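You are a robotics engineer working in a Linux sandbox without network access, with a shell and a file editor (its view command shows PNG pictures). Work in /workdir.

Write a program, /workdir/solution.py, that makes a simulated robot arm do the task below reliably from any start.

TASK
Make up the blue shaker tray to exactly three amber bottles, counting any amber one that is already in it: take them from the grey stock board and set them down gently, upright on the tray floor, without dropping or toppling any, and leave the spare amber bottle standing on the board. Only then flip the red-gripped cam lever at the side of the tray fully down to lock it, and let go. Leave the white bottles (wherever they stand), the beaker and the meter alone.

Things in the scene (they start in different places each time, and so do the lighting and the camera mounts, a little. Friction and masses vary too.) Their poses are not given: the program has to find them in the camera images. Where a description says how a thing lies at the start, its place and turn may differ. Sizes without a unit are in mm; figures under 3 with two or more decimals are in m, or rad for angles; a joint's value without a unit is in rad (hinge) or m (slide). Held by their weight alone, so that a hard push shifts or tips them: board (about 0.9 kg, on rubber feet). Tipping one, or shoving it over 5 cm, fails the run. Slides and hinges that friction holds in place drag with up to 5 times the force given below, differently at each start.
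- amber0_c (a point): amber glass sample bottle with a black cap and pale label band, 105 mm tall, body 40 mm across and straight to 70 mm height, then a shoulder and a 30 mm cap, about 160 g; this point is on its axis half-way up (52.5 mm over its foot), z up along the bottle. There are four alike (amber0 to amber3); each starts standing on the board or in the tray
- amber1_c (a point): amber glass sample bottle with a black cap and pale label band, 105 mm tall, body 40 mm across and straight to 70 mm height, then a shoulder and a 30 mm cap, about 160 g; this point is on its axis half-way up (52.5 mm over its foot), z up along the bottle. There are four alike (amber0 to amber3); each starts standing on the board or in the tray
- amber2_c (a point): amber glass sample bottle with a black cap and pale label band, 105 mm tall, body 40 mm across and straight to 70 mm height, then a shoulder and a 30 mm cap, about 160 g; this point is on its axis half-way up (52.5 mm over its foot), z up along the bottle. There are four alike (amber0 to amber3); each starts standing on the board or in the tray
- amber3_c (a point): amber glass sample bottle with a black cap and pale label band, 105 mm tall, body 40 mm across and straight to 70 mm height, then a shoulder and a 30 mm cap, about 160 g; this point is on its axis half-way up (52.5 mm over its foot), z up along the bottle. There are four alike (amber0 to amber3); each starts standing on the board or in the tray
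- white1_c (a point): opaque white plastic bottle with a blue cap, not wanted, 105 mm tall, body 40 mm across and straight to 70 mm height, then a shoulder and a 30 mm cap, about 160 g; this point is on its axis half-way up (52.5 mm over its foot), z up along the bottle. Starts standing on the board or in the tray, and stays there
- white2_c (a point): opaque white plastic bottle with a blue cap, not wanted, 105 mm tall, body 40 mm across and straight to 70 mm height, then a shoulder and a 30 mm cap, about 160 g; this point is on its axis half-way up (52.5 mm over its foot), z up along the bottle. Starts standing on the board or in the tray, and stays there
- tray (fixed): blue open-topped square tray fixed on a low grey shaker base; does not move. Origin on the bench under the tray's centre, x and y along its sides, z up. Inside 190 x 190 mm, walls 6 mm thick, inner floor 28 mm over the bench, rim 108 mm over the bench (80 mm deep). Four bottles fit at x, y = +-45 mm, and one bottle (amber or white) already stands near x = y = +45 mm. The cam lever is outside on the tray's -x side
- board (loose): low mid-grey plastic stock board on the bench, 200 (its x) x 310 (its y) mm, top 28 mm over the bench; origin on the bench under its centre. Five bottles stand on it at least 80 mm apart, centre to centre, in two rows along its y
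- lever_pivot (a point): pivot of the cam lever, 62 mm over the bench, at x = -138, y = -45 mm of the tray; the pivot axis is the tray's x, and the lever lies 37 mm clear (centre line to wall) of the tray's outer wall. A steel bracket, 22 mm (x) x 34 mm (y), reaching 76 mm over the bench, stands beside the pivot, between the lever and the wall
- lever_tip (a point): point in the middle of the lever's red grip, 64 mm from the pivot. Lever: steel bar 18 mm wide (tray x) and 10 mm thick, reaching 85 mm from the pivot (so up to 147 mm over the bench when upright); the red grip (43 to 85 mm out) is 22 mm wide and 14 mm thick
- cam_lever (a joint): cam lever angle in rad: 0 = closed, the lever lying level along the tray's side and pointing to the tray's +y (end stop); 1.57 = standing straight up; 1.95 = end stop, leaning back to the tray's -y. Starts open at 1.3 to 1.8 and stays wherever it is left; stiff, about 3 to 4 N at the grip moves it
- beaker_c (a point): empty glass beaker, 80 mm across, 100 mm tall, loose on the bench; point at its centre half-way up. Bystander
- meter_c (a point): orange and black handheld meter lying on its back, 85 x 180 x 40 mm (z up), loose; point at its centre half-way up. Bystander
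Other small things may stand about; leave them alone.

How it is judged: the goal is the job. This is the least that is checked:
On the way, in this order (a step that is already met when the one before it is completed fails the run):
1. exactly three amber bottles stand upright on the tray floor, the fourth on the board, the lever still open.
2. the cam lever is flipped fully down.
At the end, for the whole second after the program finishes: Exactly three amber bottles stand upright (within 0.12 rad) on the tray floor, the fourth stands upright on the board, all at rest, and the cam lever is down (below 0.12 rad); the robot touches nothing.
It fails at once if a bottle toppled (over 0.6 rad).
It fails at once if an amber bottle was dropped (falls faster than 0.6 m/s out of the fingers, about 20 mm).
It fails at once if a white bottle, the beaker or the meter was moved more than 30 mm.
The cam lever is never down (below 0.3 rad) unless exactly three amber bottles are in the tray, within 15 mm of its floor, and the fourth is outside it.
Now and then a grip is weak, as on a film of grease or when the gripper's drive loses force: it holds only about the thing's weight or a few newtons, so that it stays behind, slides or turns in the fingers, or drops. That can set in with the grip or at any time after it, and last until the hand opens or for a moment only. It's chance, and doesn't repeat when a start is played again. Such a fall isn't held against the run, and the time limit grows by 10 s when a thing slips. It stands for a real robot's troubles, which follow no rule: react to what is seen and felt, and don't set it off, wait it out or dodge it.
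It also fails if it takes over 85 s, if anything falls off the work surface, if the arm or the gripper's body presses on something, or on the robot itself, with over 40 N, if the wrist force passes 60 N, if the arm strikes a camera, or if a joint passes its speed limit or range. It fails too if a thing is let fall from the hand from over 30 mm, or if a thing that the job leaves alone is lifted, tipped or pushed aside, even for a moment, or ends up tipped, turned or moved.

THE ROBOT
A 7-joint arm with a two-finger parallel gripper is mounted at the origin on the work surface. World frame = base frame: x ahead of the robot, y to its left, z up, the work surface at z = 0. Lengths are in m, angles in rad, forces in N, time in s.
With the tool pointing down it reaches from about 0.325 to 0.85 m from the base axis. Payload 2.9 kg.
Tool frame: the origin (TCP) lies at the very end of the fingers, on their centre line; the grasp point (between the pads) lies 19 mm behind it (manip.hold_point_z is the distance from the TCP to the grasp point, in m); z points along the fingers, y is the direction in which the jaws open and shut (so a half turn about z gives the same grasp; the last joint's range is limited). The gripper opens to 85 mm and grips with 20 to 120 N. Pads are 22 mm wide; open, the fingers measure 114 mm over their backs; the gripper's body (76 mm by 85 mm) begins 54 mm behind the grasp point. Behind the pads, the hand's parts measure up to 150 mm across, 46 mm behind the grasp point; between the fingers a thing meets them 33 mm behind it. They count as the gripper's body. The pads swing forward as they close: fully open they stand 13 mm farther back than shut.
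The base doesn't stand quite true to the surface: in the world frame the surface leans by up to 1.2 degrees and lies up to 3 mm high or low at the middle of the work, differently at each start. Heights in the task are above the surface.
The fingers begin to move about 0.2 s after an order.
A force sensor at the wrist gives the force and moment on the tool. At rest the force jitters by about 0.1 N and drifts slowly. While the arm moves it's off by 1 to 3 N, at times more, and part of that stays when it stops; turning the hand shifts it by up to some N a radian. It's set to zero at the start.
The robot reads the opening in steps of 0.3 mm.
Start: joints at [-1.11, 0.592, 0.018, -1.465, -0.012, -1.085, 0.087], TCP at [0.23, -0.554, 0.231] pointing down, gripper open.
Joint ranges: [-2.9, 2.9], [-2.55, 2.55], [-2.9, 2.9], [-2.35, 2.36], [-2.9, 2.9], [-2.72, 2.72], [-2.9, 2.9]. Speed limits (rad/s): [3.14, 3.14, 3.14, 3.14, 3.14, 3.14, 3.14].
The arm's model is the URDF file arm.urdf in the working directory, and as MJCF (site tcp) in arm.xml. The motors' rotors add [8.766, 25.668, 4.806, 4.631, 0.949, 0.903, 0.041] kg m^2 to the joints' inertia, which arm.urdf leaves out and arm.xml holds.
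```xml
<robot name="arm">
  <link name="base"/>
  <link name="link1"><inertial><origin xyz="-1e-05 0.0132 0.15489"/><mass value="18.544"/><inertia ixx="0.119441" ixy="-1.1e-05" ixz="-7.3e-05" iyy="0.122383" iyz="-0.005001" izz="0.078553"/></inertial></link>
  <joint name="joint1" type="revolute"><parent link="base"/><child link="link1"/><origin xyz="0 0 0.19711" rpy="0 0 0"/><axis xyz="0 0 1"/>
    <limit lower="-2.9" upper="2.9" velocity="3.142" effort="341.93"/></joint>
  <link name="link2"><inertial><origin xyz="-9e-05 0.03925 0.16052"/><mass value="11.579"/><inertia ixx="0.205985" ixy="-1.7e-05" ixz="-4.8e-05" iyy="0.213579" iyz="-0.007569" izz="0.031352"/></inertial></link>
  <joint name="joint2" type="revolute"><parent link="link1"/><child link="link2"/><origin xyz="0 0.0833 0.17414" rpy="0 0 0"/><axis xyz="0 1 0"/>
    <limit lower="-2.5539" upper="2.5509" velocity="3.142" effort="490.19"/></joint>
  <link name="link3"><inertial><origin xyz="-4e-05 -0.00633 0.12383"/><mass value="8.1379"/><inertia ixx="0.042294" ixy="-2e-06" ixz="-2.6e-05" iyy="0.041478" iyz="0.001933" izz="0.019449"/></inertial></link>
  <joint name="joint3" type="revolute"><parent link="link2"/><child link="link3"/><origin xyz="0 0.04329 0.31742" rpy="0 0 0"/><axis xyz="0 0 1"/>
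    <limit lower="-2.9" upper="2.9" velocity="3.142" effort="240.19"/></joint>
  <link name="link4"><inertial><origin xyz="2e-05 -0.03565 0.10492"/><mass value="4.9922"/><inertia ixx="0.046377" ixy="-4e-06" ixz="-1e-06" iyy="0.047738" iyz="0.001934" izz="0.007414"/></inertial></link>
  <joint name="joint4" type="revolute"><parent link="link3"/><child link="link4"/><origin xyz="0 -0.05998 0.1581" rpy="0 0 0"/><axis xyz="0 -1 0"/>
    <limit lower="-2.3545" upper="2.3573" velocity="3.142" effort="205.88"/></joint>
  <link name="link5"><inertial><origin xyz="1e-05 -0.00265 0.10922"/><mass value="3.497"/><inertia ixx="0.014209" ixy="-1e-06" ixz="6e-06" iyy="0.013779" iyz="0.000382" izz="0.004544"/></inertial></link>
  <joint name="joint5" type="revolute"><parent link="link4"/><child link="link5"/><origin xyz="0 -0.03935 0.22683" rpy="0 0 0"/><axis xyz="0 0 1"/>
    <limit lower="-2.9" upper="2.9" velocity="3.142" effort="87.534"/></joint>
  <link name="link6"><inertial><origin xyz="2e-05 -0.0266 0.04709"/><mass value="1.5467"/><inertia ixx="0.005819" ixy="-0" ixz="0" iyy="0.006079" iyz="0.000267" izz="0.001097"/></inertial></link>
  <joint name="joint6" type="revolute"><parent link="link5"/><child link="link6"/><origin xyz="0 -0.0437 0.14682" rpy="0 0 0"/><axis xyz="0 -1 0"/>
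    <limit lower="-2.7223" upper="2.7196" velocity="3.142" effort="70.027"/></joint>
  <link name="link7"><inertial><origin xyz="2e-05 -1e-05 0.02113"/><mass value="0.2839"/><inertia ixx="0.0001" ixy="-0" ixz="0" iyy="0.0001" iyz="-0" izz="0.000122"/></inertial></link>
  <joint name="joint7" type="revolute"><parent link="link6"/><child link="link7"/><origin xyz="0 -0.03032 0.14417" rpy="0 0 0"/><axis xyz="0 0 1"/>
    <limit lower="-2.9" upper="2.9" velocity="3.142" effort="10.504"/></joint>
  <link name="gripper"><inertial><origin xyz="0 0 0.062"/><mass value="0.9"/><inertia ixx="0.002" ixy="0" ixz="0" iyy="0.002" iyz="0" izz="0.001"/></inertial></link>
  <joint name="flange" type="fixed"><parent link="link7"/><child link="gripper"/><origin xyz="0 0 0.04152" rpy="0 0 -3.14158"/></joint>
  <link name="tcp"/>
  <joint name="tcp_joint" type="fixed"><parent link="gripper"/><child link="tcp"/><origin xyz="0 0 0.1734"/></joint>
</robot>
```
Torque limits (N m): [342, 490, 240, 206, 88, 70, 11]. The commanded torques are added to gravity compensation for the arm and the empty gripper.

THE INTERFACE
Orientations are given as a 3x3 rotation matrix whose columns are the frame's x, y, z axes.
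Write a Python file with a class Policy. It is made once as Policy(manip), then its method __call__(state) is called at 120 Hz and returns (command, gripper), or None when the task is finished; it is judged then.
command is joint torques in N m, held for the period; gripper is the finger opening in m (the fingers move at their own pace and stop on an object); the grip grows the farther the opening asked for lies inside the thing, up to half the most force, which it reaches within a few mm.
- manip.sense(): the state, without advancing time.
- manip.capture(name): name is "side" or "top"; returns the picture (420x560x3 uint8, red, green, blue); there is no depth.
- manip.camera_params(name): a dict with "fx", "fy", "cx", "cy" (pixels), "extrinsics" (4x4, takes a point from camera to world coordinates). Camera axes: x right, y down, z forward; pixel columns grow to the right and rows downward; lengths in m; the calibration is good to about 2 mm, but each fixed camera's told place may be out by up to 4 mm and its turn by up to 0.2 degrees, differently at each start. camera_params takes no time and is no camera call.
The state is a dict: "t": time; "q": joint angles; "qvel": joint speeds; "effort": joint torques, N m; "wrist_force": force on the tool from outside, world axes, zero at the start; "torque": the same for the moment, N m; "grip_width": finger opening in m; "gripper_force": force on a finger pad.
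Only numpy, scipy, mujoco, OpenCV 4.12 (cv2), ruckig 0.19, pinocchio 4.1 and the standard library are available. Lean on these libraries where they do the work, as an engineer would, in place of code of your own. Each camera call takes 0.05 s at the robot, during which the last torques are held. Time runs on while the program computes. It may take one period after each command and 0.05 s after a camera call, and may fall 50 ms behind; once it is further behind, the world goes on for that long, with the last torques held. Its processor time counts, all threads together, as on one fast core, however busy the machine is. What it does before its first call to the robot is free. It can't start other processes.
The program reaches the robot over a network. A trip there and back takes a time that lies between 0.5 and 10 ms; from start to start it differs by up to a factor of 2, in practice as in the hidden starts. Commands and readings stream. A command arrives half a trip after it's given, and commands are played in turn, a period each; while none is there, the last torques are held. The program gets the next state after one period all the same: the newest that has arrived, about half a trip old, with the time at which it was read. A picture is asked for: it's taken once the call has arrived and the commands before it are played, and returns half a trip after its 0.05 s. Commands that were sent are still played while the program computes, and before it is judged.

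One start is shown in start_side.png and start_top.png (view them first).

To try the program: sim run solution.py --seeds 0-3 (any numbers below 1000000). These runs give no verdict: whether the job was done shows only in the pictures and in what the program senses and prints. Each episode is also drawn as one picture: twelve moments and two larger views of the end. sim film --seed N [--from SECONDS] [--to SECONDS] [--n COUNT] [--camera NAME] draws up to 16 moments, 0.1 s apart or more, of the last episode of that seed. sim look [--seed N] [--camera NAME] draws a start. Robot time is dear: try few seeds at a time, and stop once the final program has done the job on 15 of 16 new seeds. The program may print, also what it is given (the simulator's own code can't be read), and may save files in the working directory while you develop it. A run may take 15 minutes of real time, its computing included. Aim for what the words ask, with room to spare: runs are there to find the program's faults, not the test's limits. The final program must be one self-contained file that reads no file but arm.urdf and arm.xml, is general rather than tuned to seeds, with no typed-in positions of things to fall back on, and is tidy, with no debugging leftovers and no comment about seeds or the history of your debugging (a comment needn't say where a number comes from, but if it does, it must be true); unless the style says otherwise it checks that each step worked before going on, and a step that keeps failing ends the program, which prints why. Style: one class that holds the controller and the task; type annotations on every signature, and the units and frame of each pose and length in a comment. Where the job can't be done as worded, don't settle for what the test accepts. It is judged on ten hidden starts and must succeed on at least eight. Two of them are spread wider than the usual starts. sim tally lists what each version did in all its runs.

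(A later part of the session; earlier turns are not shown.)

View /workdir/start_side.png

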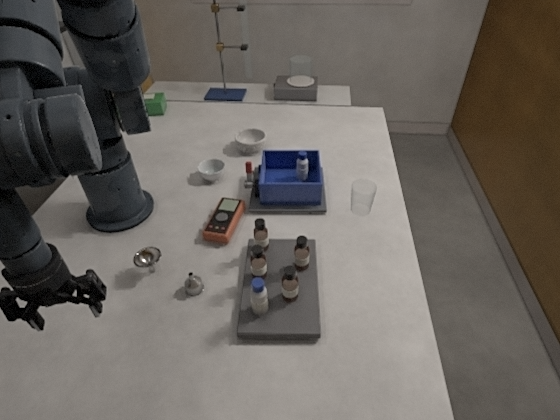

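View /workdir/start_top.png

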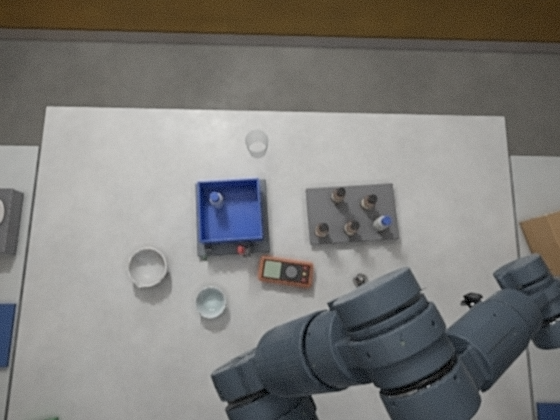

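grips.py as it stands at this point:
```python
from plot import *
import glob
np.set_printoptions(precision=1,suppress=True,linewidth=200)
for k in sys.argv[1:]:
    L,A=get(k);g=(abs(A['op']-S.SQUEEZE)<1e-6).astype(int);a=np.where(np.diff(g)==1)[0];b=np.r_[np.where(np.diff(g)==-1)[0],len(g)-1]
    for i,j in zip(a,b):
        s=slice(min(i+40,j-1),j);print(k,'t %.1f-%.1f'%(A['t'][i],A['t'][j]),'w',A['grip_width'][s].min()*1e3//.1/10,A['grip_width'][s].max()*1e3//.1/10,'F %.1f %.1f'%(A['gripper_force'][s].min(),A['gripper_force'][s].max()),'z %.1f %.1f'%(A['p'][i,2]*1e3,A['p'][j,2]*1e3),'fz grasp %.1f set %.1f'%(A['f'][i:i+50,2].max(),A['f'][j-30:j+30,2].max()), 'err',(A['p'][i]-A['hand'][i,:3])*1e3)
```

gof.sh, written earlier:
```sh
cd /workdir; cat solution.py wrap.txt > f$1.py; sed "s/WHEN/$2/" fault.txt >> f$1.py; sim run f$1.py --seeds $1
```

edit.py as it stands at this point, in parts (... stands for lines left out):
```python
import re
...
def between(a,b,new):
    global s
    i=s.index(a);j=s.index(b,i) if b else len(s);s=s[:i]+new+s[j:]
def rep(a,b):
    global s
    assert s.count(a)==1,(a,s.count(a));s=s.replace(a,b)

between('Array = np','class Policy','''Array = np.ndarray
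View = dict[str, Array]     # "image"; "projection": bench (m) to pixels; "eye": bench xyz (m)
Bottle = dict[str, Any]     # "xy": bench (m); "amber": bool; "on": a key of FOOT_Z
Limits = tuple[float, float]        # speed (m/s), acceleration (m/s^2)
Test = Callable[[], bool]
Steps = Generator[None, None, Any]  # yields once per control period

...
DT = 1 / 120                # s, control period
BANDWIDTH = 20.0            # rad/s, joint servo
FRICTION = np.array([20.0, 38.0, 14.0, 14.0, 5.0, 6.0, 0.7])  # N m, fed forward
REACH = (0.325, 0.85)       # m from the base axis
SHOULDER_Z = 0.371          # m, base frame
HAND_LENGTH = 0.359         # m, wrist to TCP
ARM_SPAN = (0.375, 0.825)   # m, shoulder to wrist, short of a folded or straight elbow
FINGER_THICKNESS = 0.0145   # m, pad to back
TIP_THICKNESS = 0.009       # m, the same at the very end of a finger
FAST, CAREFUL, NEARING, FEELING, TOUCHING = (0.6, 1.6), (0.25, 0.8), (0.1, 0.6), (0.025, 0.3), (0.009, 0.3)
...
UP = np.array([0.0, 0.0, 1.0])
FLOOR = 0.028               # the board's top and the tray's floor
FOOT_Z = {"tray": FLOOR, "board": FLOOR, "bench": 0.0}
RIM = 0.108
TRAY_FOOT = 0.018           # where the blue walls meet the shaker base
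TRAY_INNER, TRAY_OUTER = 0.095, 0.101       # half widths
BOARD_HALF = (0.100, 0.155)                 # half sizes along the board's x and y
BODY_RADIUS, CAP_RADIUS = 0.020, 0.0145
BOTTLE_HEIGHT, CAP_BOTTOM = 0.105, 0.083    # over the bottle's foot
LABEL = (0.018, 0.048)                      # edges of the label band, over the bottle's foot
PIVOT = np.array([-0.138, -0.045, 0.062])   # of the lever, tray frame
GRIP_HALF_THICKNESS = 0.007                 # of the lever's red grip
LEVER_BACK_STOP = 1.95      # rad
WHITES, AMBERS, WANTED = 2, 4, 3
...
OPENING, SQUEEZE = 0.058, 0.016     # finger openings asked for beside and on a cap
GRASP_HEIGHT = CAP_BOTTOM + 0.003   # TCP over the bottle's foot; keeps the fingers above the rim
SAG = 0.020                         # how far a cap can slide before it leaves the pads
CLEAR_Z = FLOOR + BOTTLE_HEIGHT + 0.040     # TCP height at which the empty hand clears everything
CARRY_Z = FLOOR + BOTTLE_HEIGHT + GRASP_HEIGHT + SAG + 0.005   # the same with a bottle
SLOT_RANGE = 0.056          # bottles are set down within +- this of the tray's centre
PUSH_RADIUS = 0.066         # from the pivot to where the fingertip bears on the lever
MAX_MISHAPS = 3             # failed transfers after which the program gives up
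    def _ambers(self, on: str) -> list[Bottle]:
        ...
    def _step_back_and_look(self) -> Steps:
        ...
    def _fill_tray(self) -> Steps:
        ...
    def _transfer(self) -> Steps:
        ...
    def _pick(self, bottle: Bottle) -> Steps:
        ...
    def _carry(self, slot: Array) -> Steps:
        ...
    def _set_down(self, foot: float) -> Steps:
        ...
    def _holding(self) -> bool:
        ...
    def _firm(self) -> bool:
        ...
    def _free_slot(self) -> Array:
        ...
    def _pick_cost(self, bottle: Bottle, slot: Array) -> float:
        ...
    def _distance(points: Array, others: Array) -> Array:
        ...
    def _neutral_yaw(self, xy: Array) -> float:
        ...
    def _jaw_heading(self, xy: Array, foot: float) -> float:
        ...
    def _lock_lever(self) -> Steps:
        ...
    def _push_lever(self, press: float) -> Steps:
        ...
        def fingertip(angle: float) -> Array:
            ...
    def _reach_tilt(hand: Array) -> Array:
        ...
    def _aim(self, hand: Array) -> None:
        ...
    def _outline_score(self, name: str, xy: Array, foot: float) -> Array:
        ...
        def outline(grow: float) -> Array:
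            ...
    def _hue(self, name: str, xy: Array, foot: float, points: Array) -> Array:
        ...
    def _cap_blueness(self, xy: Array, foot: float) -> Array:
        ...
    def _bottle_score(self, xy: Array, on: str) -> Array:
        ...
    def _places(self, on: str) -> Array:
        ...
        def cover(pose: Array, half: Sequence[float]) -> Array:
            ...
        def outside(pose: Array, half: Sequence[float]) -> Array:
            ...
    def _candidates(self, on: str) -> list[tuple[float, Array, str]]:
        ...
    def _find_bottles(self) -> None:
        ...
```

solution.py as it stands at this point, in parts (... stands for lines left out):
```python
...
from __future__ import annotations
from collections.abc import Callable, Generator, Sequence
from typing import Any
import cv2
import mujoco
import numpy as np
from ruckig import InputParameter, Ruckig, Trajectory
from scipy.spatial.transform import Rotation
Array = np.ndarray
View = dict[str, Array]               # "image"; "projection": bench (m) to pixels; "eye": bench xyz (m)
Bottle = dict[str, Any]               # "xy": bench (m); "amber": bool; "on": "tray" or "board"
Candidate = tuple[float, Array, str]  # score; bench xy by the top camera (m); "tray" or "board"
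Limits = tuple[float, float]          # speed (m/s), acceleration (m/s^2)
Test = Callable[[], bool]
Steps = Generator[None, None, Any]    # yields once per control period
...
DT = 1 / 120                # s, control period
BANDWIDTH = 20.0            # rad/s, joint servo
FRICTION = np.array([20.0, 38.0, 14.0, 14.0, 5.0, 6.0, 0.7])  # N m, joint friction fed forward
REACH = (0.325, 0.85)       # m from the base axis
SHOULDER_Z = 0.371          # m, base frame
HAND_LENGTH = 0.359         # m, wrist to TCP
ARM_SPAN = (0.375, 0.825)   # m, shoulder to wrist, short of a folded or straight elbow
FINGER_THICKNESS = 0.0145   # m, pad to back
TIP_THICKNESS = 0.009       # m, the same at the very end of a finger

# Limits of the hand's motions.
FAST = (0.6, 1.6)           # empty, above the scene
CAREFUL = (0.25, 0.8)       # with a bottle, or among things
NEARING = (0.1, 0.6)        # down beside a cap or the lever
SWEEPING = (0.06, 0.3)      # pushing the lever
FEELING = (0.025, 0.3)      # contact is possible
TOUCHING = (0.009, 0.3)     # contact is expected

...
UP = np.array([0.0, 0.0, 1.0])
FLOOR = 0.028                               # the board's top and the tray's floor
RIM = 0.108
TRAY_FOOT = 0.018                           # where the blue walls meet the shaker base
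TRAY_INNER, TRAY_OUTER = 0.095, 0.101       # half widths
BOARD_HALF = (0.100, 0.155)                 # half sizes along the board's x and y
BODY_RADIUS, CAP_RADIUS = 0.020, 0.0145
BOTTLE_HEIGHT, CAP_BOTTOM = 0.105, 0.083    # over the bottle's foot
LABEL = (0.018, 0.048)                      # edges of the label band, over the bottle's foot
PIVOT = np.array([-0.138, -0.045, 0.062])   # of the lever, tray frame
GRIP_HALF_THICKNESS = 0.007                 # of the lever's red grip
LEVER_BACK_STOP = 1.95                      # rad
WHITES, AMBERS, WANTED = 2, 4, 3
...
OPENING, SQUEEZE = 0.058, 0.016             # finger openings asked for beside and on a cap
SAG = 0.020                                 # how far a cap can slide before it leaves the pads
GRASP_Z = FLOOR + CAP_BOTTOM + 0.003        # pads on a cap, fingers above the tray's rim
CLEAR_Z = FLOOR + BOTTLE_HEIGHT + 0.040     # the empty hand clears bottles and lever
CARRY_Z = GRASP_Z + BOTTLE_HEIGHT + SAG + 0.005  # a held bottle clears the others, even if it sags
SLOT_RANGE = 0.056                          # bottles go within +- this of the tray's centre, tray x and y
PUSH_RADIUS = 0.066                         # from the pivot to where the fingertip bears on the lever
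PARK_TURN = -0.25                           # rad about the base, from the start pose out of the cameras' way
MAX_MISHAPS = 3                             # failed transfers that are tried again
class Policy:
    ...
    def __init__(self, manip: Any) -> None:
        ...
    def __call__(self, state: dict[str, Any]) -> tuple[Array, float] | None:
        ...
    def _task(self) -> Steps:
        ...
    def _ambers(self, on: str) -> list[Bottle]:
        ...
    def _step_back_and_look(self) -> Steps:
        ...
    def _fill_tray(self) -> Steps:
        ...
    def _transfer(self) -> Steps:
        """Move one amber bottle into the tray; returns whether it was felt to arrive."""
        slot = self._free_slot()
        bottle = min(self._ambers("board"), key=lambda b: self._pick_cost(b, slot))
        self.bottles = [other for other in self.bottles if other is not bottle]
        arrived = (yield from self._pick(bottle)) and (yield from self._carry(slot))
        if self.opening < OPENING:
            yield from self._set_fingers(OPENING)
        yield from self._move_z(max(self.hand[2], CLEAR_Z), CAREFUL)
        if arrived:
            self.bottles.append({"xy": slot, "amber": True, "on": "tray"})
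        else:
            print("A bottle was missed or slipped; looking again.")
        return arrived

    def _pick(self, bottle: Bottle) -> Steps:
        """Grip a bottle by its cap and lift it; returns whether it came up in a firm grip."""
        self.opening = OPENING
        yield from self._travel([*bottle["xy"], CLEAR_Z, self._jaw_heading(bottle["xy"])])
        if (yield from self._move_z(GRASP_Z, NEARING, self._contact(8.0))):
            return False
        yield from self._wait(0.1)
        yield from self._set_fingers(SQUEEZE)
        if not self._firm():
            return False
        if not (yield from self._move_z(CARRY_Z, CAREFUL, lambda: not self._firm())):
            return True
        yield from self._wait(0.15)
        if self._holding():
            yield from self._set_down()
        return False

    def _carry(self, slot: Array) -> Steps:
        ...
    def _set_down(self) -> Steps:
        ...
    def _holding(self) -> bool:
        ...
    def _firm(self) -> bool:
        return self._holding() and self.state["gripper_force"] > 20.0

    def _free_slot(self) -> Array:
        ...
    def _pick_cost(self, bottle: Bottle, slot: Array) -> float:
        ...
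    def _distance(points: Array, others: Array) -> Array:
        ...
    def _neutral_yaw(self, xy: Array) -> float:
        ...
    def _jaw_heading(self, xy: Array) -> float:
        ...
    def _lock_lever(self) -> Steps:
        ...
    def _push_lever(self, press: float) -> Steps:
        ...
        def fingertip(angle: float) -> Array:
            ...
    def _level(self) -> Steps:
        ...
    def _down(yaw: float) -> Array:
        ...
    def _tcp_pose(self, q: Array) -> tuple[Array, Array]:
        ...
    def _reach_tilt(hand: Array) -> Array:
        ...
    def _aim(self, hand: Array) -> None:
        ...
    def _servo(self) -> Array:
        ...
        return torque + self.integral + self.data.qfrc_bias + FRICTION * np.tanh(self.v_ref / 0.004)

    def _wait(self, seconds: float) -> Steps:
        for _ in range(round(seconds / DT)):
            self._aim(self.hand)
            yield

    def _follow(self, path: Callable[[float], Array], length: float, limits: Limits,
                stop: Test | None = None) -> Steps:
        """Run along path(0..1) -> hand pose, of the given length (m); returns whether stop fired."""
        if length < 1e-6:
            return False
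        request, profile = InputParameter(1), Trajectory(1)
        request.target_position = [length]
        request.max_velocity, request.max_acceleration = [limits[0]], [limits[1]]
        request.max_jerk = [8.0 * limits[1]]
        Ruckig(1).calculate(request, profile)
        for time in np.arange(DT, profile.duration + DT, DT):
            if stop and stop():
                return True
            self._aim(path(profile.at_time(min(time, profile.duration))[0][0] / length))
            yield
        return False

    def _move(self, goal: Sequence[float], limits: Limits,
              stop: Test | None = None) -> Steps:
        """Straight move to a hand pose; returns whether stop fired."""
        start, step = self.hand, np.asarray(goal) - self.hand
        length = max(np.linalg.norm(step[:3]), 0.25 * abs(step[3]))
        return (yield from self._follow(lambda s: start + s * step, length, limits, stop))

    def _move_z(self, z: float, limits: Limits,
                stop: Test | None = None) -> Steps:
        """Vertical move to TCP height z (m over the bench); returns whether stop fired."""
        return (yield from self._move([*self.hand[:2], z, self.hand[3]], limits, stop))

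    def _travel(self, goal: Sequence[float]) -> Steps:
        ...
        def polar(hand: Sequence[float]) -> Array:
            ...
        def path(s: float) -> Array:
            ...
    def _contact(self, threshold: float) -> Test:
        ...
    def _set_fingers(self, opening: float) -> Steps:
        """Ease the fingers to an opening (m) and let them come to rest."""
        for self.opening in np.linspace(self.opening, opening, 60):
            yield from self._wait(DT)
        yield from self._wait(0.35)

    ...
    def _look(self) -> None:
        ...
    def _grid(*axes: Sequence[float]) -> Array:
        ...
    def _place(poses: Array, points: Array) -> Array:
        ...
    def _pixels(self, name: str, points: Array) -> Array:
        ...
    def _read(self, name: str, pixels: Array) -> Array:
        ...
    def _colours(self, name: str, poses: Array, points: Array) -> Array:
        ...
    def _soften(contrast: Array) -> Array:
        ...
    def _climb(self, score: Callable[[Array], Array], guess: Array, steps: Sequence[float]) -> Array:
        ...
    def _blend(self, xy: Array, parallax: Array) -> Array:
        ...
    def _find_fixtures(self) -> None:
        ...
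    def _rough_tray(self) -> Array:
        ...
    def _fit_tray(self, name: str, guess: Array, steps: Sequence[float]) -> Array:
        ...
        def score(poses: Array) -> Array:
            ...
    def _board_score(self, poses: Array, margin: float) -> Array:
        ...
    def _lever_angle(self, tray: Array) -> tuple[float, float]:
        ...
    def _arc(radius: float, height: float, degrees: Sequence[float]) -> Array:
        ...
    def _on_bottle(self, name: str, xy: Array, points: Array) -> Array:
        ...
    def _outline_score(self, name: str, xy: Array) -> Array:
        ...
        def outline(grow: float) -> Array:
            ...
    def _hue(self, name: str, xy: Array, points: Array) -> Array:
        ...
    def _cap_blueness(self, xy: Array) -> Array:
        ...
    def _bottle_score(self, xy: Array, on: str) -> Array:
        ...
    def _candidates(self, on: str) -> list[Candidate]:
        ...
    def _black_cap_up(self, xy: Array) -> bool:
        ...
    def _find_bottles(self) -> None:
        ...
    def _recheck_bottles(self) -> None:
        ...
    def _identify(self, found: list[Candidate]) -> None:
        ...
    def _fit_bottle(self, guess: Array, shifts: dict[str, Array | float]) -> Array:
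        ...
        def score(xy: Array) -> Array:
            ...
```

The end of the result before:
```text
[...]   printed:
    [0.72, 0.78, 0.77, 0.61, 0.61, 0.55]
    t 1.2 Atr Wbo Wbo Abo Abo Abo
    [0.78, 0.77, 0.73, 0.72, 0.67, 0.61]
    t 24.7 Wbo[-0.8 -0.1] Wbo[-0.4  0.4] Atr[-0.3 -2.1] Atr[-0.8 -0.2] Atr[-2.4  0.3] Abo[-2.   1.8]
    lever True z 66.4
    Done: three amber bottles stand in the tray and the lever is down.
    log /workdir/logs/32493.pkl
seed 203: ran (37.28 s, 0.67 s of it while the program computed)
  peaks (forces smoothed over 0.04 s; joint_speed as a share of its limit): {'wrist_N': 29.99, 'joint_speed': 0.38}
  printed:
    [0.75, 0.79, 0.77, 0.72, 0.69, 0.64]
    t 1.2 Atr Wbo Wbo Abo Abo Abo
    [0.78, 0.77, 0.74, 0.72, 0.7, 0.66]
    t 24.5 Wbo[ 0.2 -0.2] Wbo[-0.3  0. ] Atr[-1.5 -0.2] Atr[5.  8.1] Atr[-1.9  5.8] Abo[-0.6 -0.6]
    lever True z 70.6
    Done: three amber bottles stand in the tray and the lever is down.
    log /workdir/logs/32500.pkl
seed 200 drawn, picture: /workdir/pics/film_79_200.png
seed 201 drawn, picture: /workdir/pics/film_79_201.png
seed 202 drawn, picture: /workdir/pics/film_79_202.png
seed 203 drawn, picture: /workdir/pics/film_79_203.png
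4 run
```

```bash
cd /workdir; python plot.py 32500; python grips.py 32495 32494 32493 32500
```

View /workdir/pics/p.png

View /workdir/pics/film_79_203.png

```text
32495 t 5.1-10.6 w 28.1 28.1 F 59.1 59.6 z 114.3 114.2 fz grasp 5.0 set 6.9 err [0.6 0.4 0.3]
32495 t 14.9-21.1 w 28.1 28.1 F 59.1 59.7 z 114.3 114.1 fz grasp 6.3 set 6.8 err [0.8 0.7 0.3]
32494 t 5.0-10.7 w 27.8 27.8 F 59.1 59.5 z 114.5 114.4 fz grasp 5.1 set 6.5 err [ 0.6 -0.2  0.5]
32494 t 15.1-21.1 w 27.8 27.8 F 59.1 60.4 z 114.4 114.3 fz grasp 5.4 set 7.0 err [ 0.5 -0.3  0.4]
32493 t 5.2-10.5 w 27.8 27.8 F 59.1 59.4 z 114.5 114.4 fz grasp 4.7 set 5.3 err [ 0.6 -0.6  0.5]
32493 t 14.6-20.4 w 27.8 27.8 F 59.0 60.2 z 114.2 114.1 fz grasp 5.3 set 6.1 err [0.5 0.9 0.2]
32500 t 5.2-10.5 w 28.7 29.0 F 25.6 36.6 z 114.3 114.2 fz grasp 8.0 set 8.4 err [0.5 0.6 0.3]
32500 t 14.7-20.2 w 28.1 28.1 F 59.1 59.5 z 114.4 114.2 fz grasp 6.8 set 6.2 err [0.6 0.2 0.4]
```

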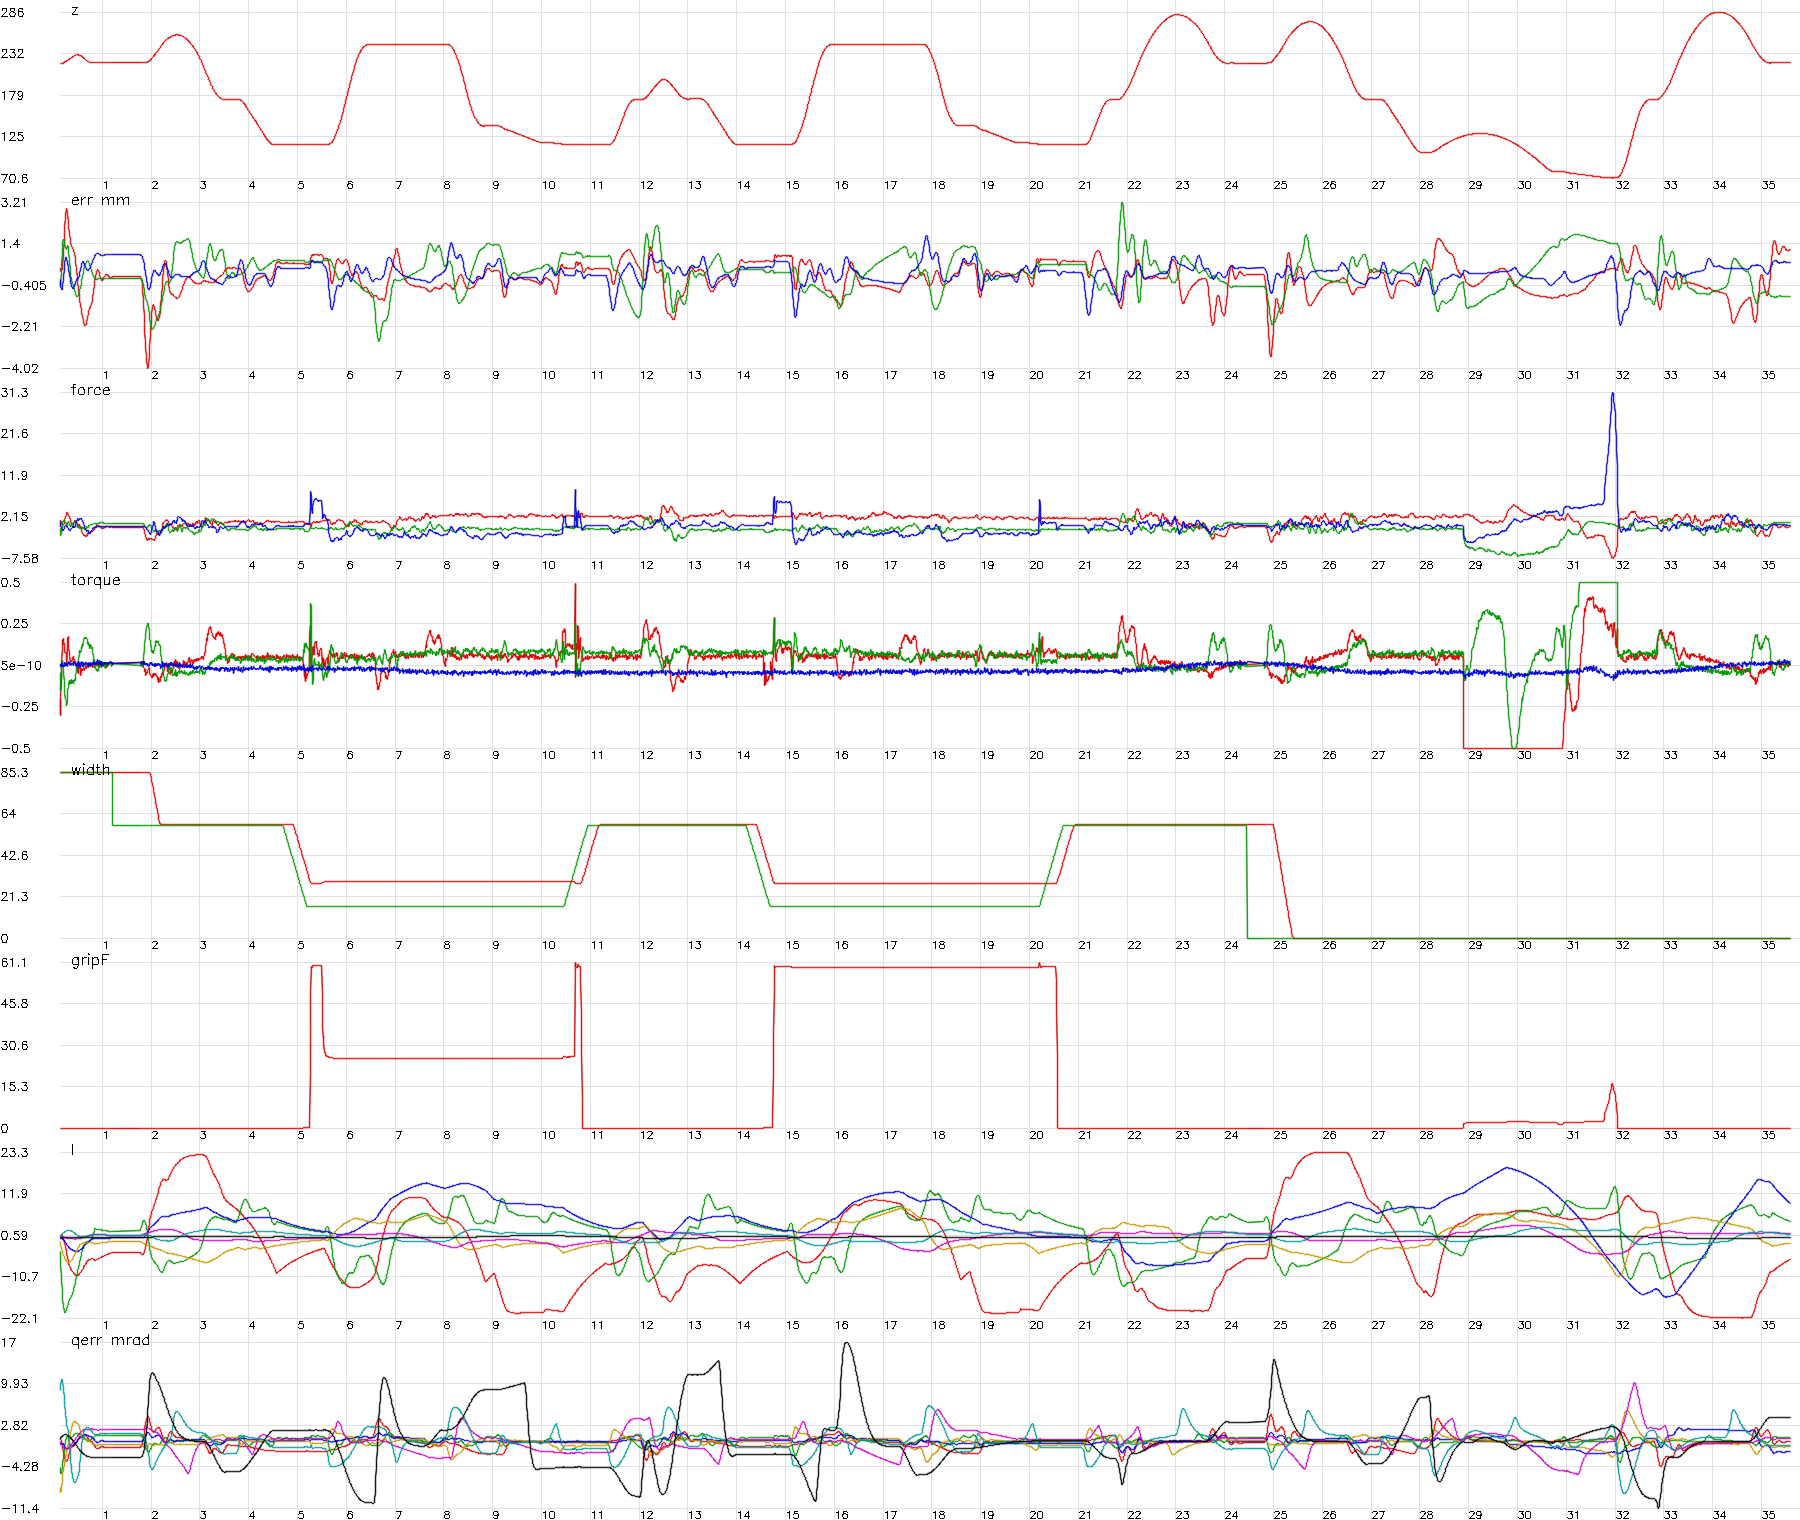

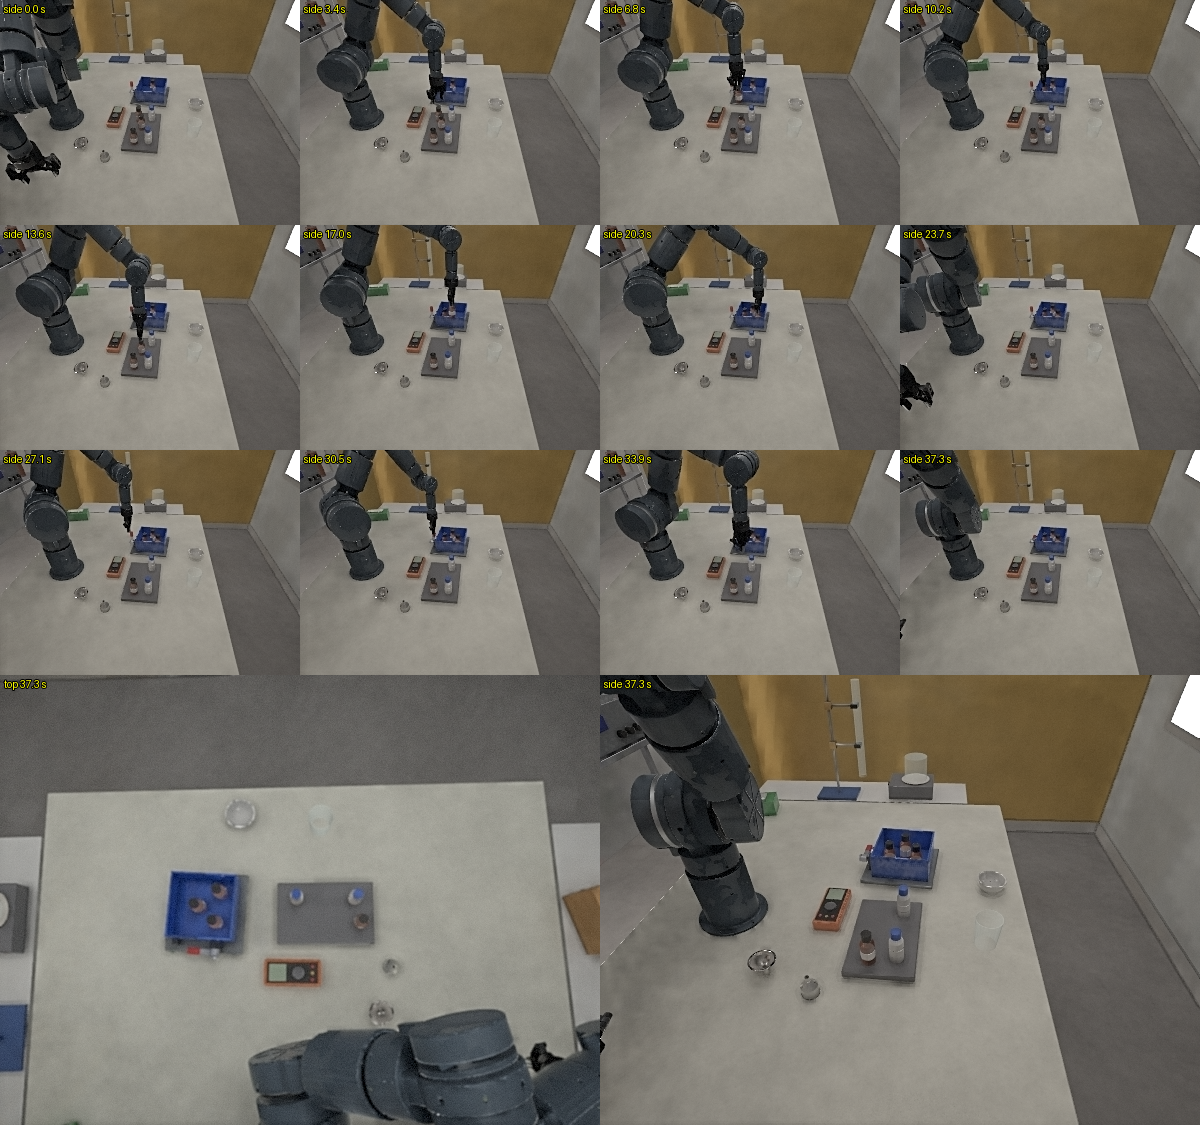

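```bash
cd /workdir; cat > edit6.py <<'E'
exec(open('edit.py').read().split("between('Array = np'")[0])
rep('self.state["gripper_force"] > 20.0','self.state["gripper_force"] > FIRM_GRIP')
rep('''
# Limits of the hand's''','''FIRM_GRIP = 45.0            # N on a pad; a sound grip gives about 60

# Limits of the hand's''')
rep('''limits: Limits,
              stop: Test | None = None) -> Steps:
        """Straight''','''limits: Limits, stop: Test | None = None) -> Steps:
        """Straight''')
rep('''limits: Limits,
                stop: Test | None = None) -> Steps:
        """Vertical''','''limits: Limits, stop: Test | None = None) -> Steps:
        """Vertical''')
rep('''        for self.opening in np.linspace(self.opening, opening, 60):
''','''        for width in np.linspace(self.opening, opening, 60):
            self.opening = float(width)
''')
rep('''"""Grip a bottle by its cap and lift it; returns whether it came up in a firm grip."""''','''"""Lift a bottle by its cap; returns whether it came up in a firm grip, else puts it back."""''')
rep('A bottle was missed or slipped; looking again.','A bottle was missed, weakly held or lost; looking again.')
open('solution.py','w').write(s)
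E
python edit6.py; sed -i "s/s\['t'\] < self.tf + 0.35: return out\[0\], 0.033/not self.over:\n            self.over = self.opening > 0.03\n            return out[0], max(out[1], 0.0275)/; s/t0 = None; tf = None/t0 = None; tf = None; over = False/" fault.txt; bash gof.sh 13 "s['t']>self.t0+0.7" | tee o.txt; k=$(grep -o 'logs/[0-9]*' o.txt | cut -d/ -f2); python grips.py $k; python plot.py $k 3 12
```

View /workdir/pics/p.png

```text
seed 13: ran (35.77 s, 0.57 s of it while the program computed)
  peaks (forces smoothed over 0.04 s; joint_speed as a share of its limit): {'wrist_N': 32.95, 'joint_speed': 0.35}
  printed:
    [0.84, 0.72, 0.7, 0.69, 0.55, 0.52]
    t 1.2 Atr Wbo Wbo Abo Abo Abo
    fault at 6.125 [  597.1    88.6   149.4 -3020.6]
    [0.83, 0.8, 0.73, 0.69, 0.68, 0.68]
    t 24.6 Atr[0.5 0.7] Atr[-0.8 -0.4] Wbo[0.7 0. ] Abo[1.1 3. ] Wbo[ 0.3 -1. ] Atr[-0.7  3. ]
    lever True z 68.2
    Done: three amber bottles stand in the tray and the lever is down.
    log /workdir/logs/4367.pkl
seed 13 drawn, picture: /workdir/pics/film_80_13.png
1 run
4367 t 5.4-11.0 w 27.8 27.8 F 59.1 59.6 z 114.4 114.3 fz grasp 6.0 set 6.2 err [ 0.6 -0.2  0.4]
4367 t 15.4-21.1 w 27.8 27.8 F 59.1 60.2 z 114.5 114.4 fz grasp 3.6 set 5.7 err [0.5 0.7 0.5]
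```

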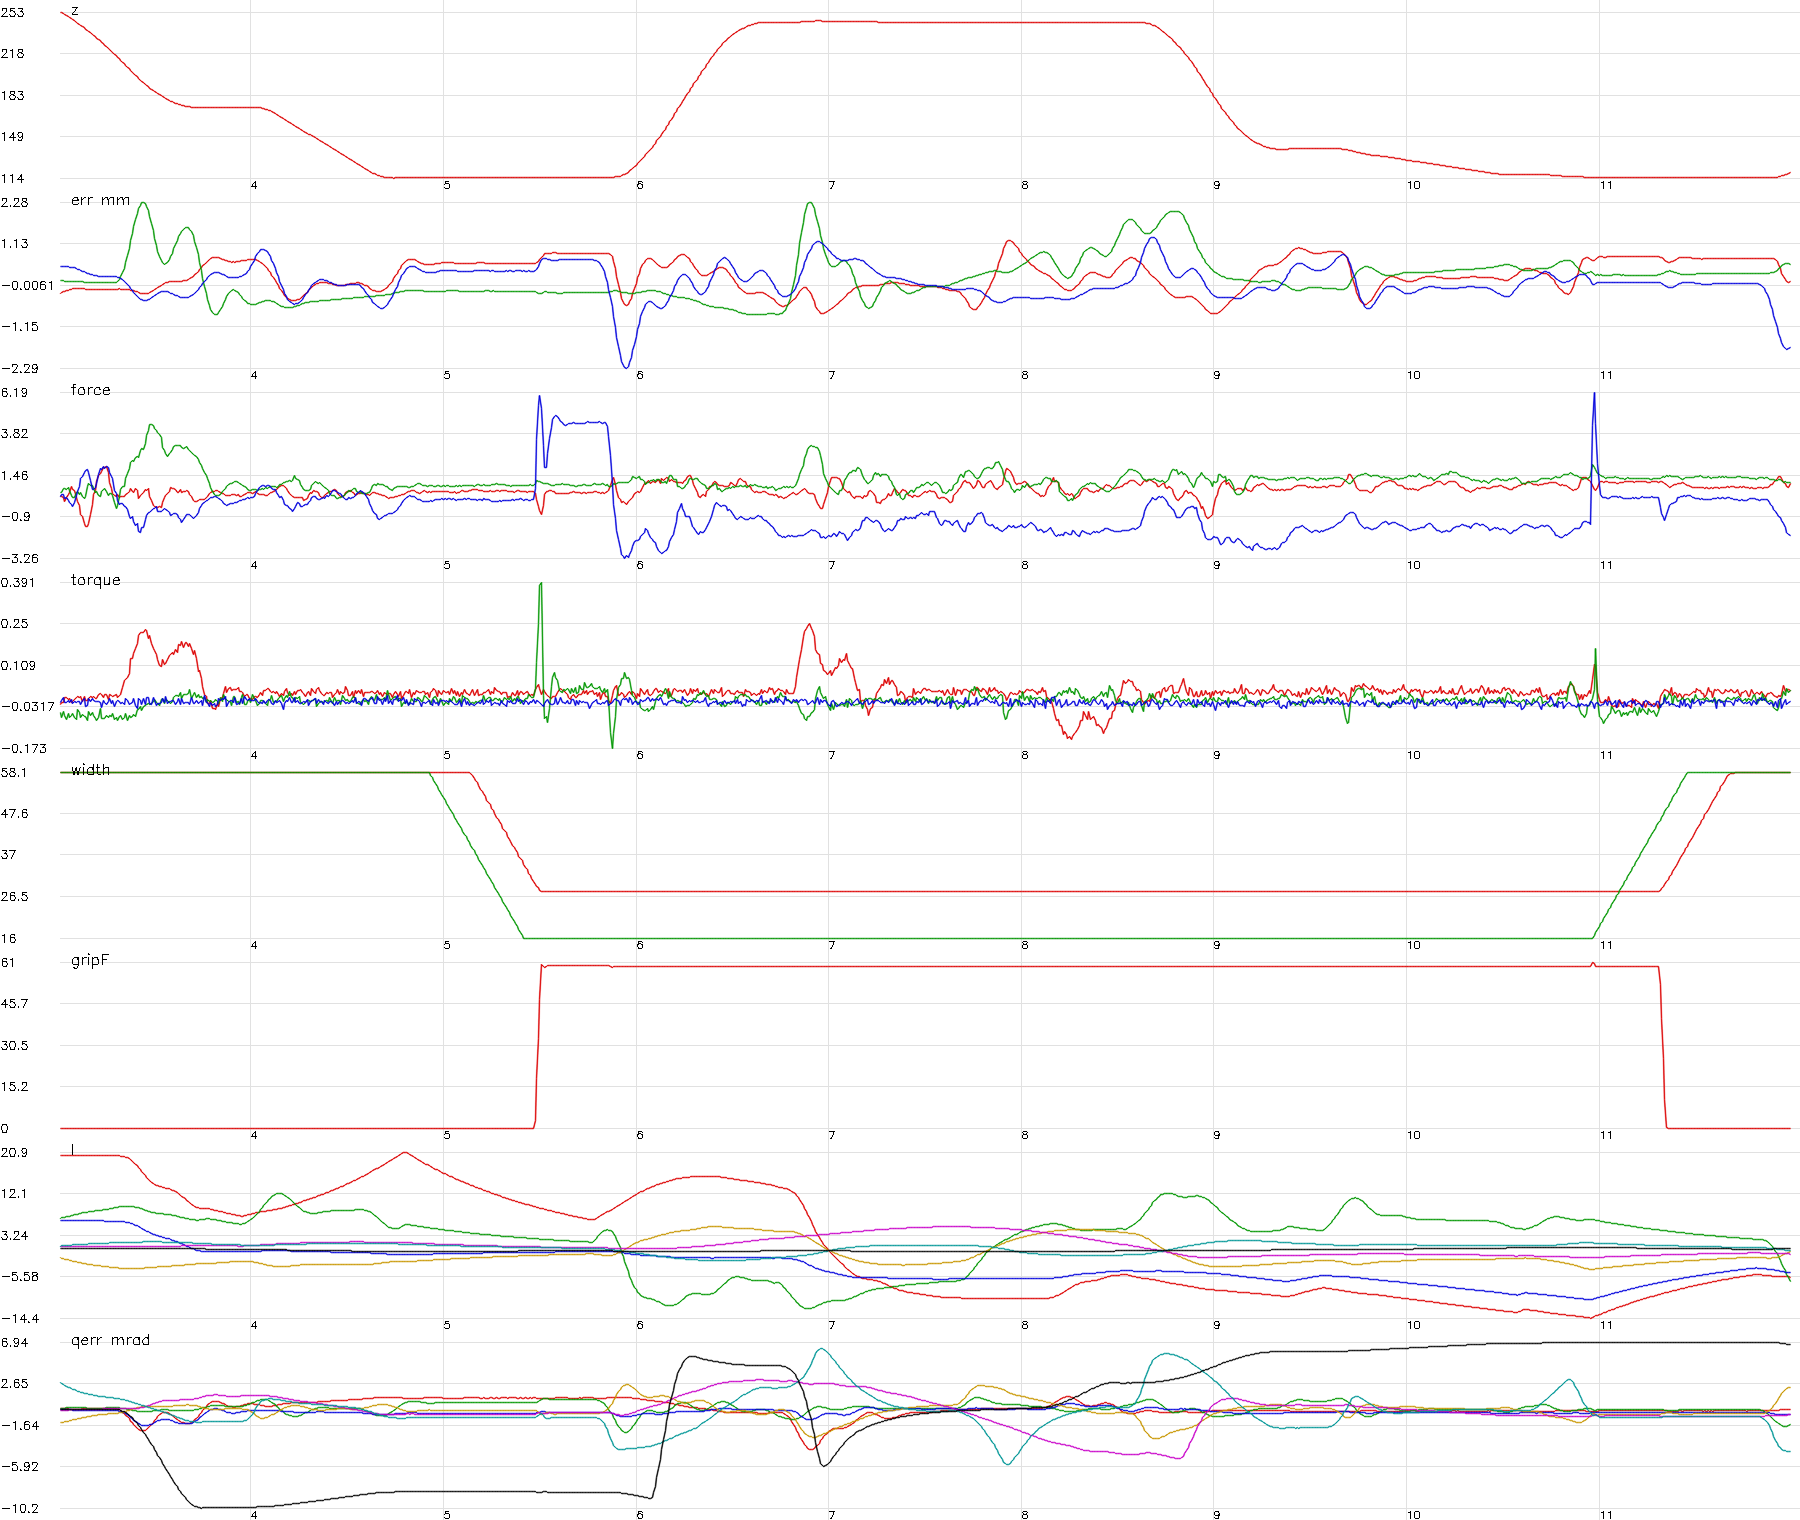

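```bash
cd /workdir; cat > fault.txt <<'E'

_Logged = Policy
class Policy(_Logged):
    over = False; on = False
    def __call__(self, s):
        if self.opening == SQUEEZE and self.hand[2] > 0.18: self.on = True
        if self.on and self.opening > 0.04: self.over = True
        if self.on and not self.over: s = dict(s, gripper_force=25.0)
        if s['t'] > 25: self.steps = (x for x in ())
        return super().__call__(s)
E
bash gof.sh 14 x | tee o.txt; k=$(grep -o 'logs/[0-9]*' o.txt | cut -d/ -f2); python grips.py $k; python plot.py $k 4 12
```

View /workdir/pics/p.png

```text
seed 14: ran (26.42 s, 0.57 s of it while the program computed)
  peaks (forces smoothed over 0.04 s; joint_speed as a share of its limit): {'wrist_N': 16.83, 'joint_speed': 0.36}
  printed:
    [0.69, 0.75, 0.74, 0.73, 0.68, 0.67]
    t 1.2 Atr Wbo Wbo Abo Abo Abo
    A bottle was missed, weakly held or lost; looking again.
    [0.74, 0.74, 0.71, 0.69, 0.68, 0.68]
    t 12.7 Wbo[-0.3 -0.6] Wbo[ 0.1 -0.1] Abo[ 0.3 -3.6] Atr[ 0.5 -0.1] Abo[-0.1  0.2] Abo[-71.1  -6.1]
    log /workdir/logs/5463.pkl
seed 14 drawn, picture: /workdir/pics/film_81_14.png
1 run
5463 t 5.5-8.7 w 27.8 27.8 F 25.0 59.3 z 114.3 114.6 fz grasp 6.4 set 5.8 err [0.3 0.8 0.3]
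5463 t 16.8-23.1 w 27.8 27.8 F 58.9 59.4 z 114.3 114.3 fz grasp 7.3 set 4.6 err [0.3 0.8 0.3]
```

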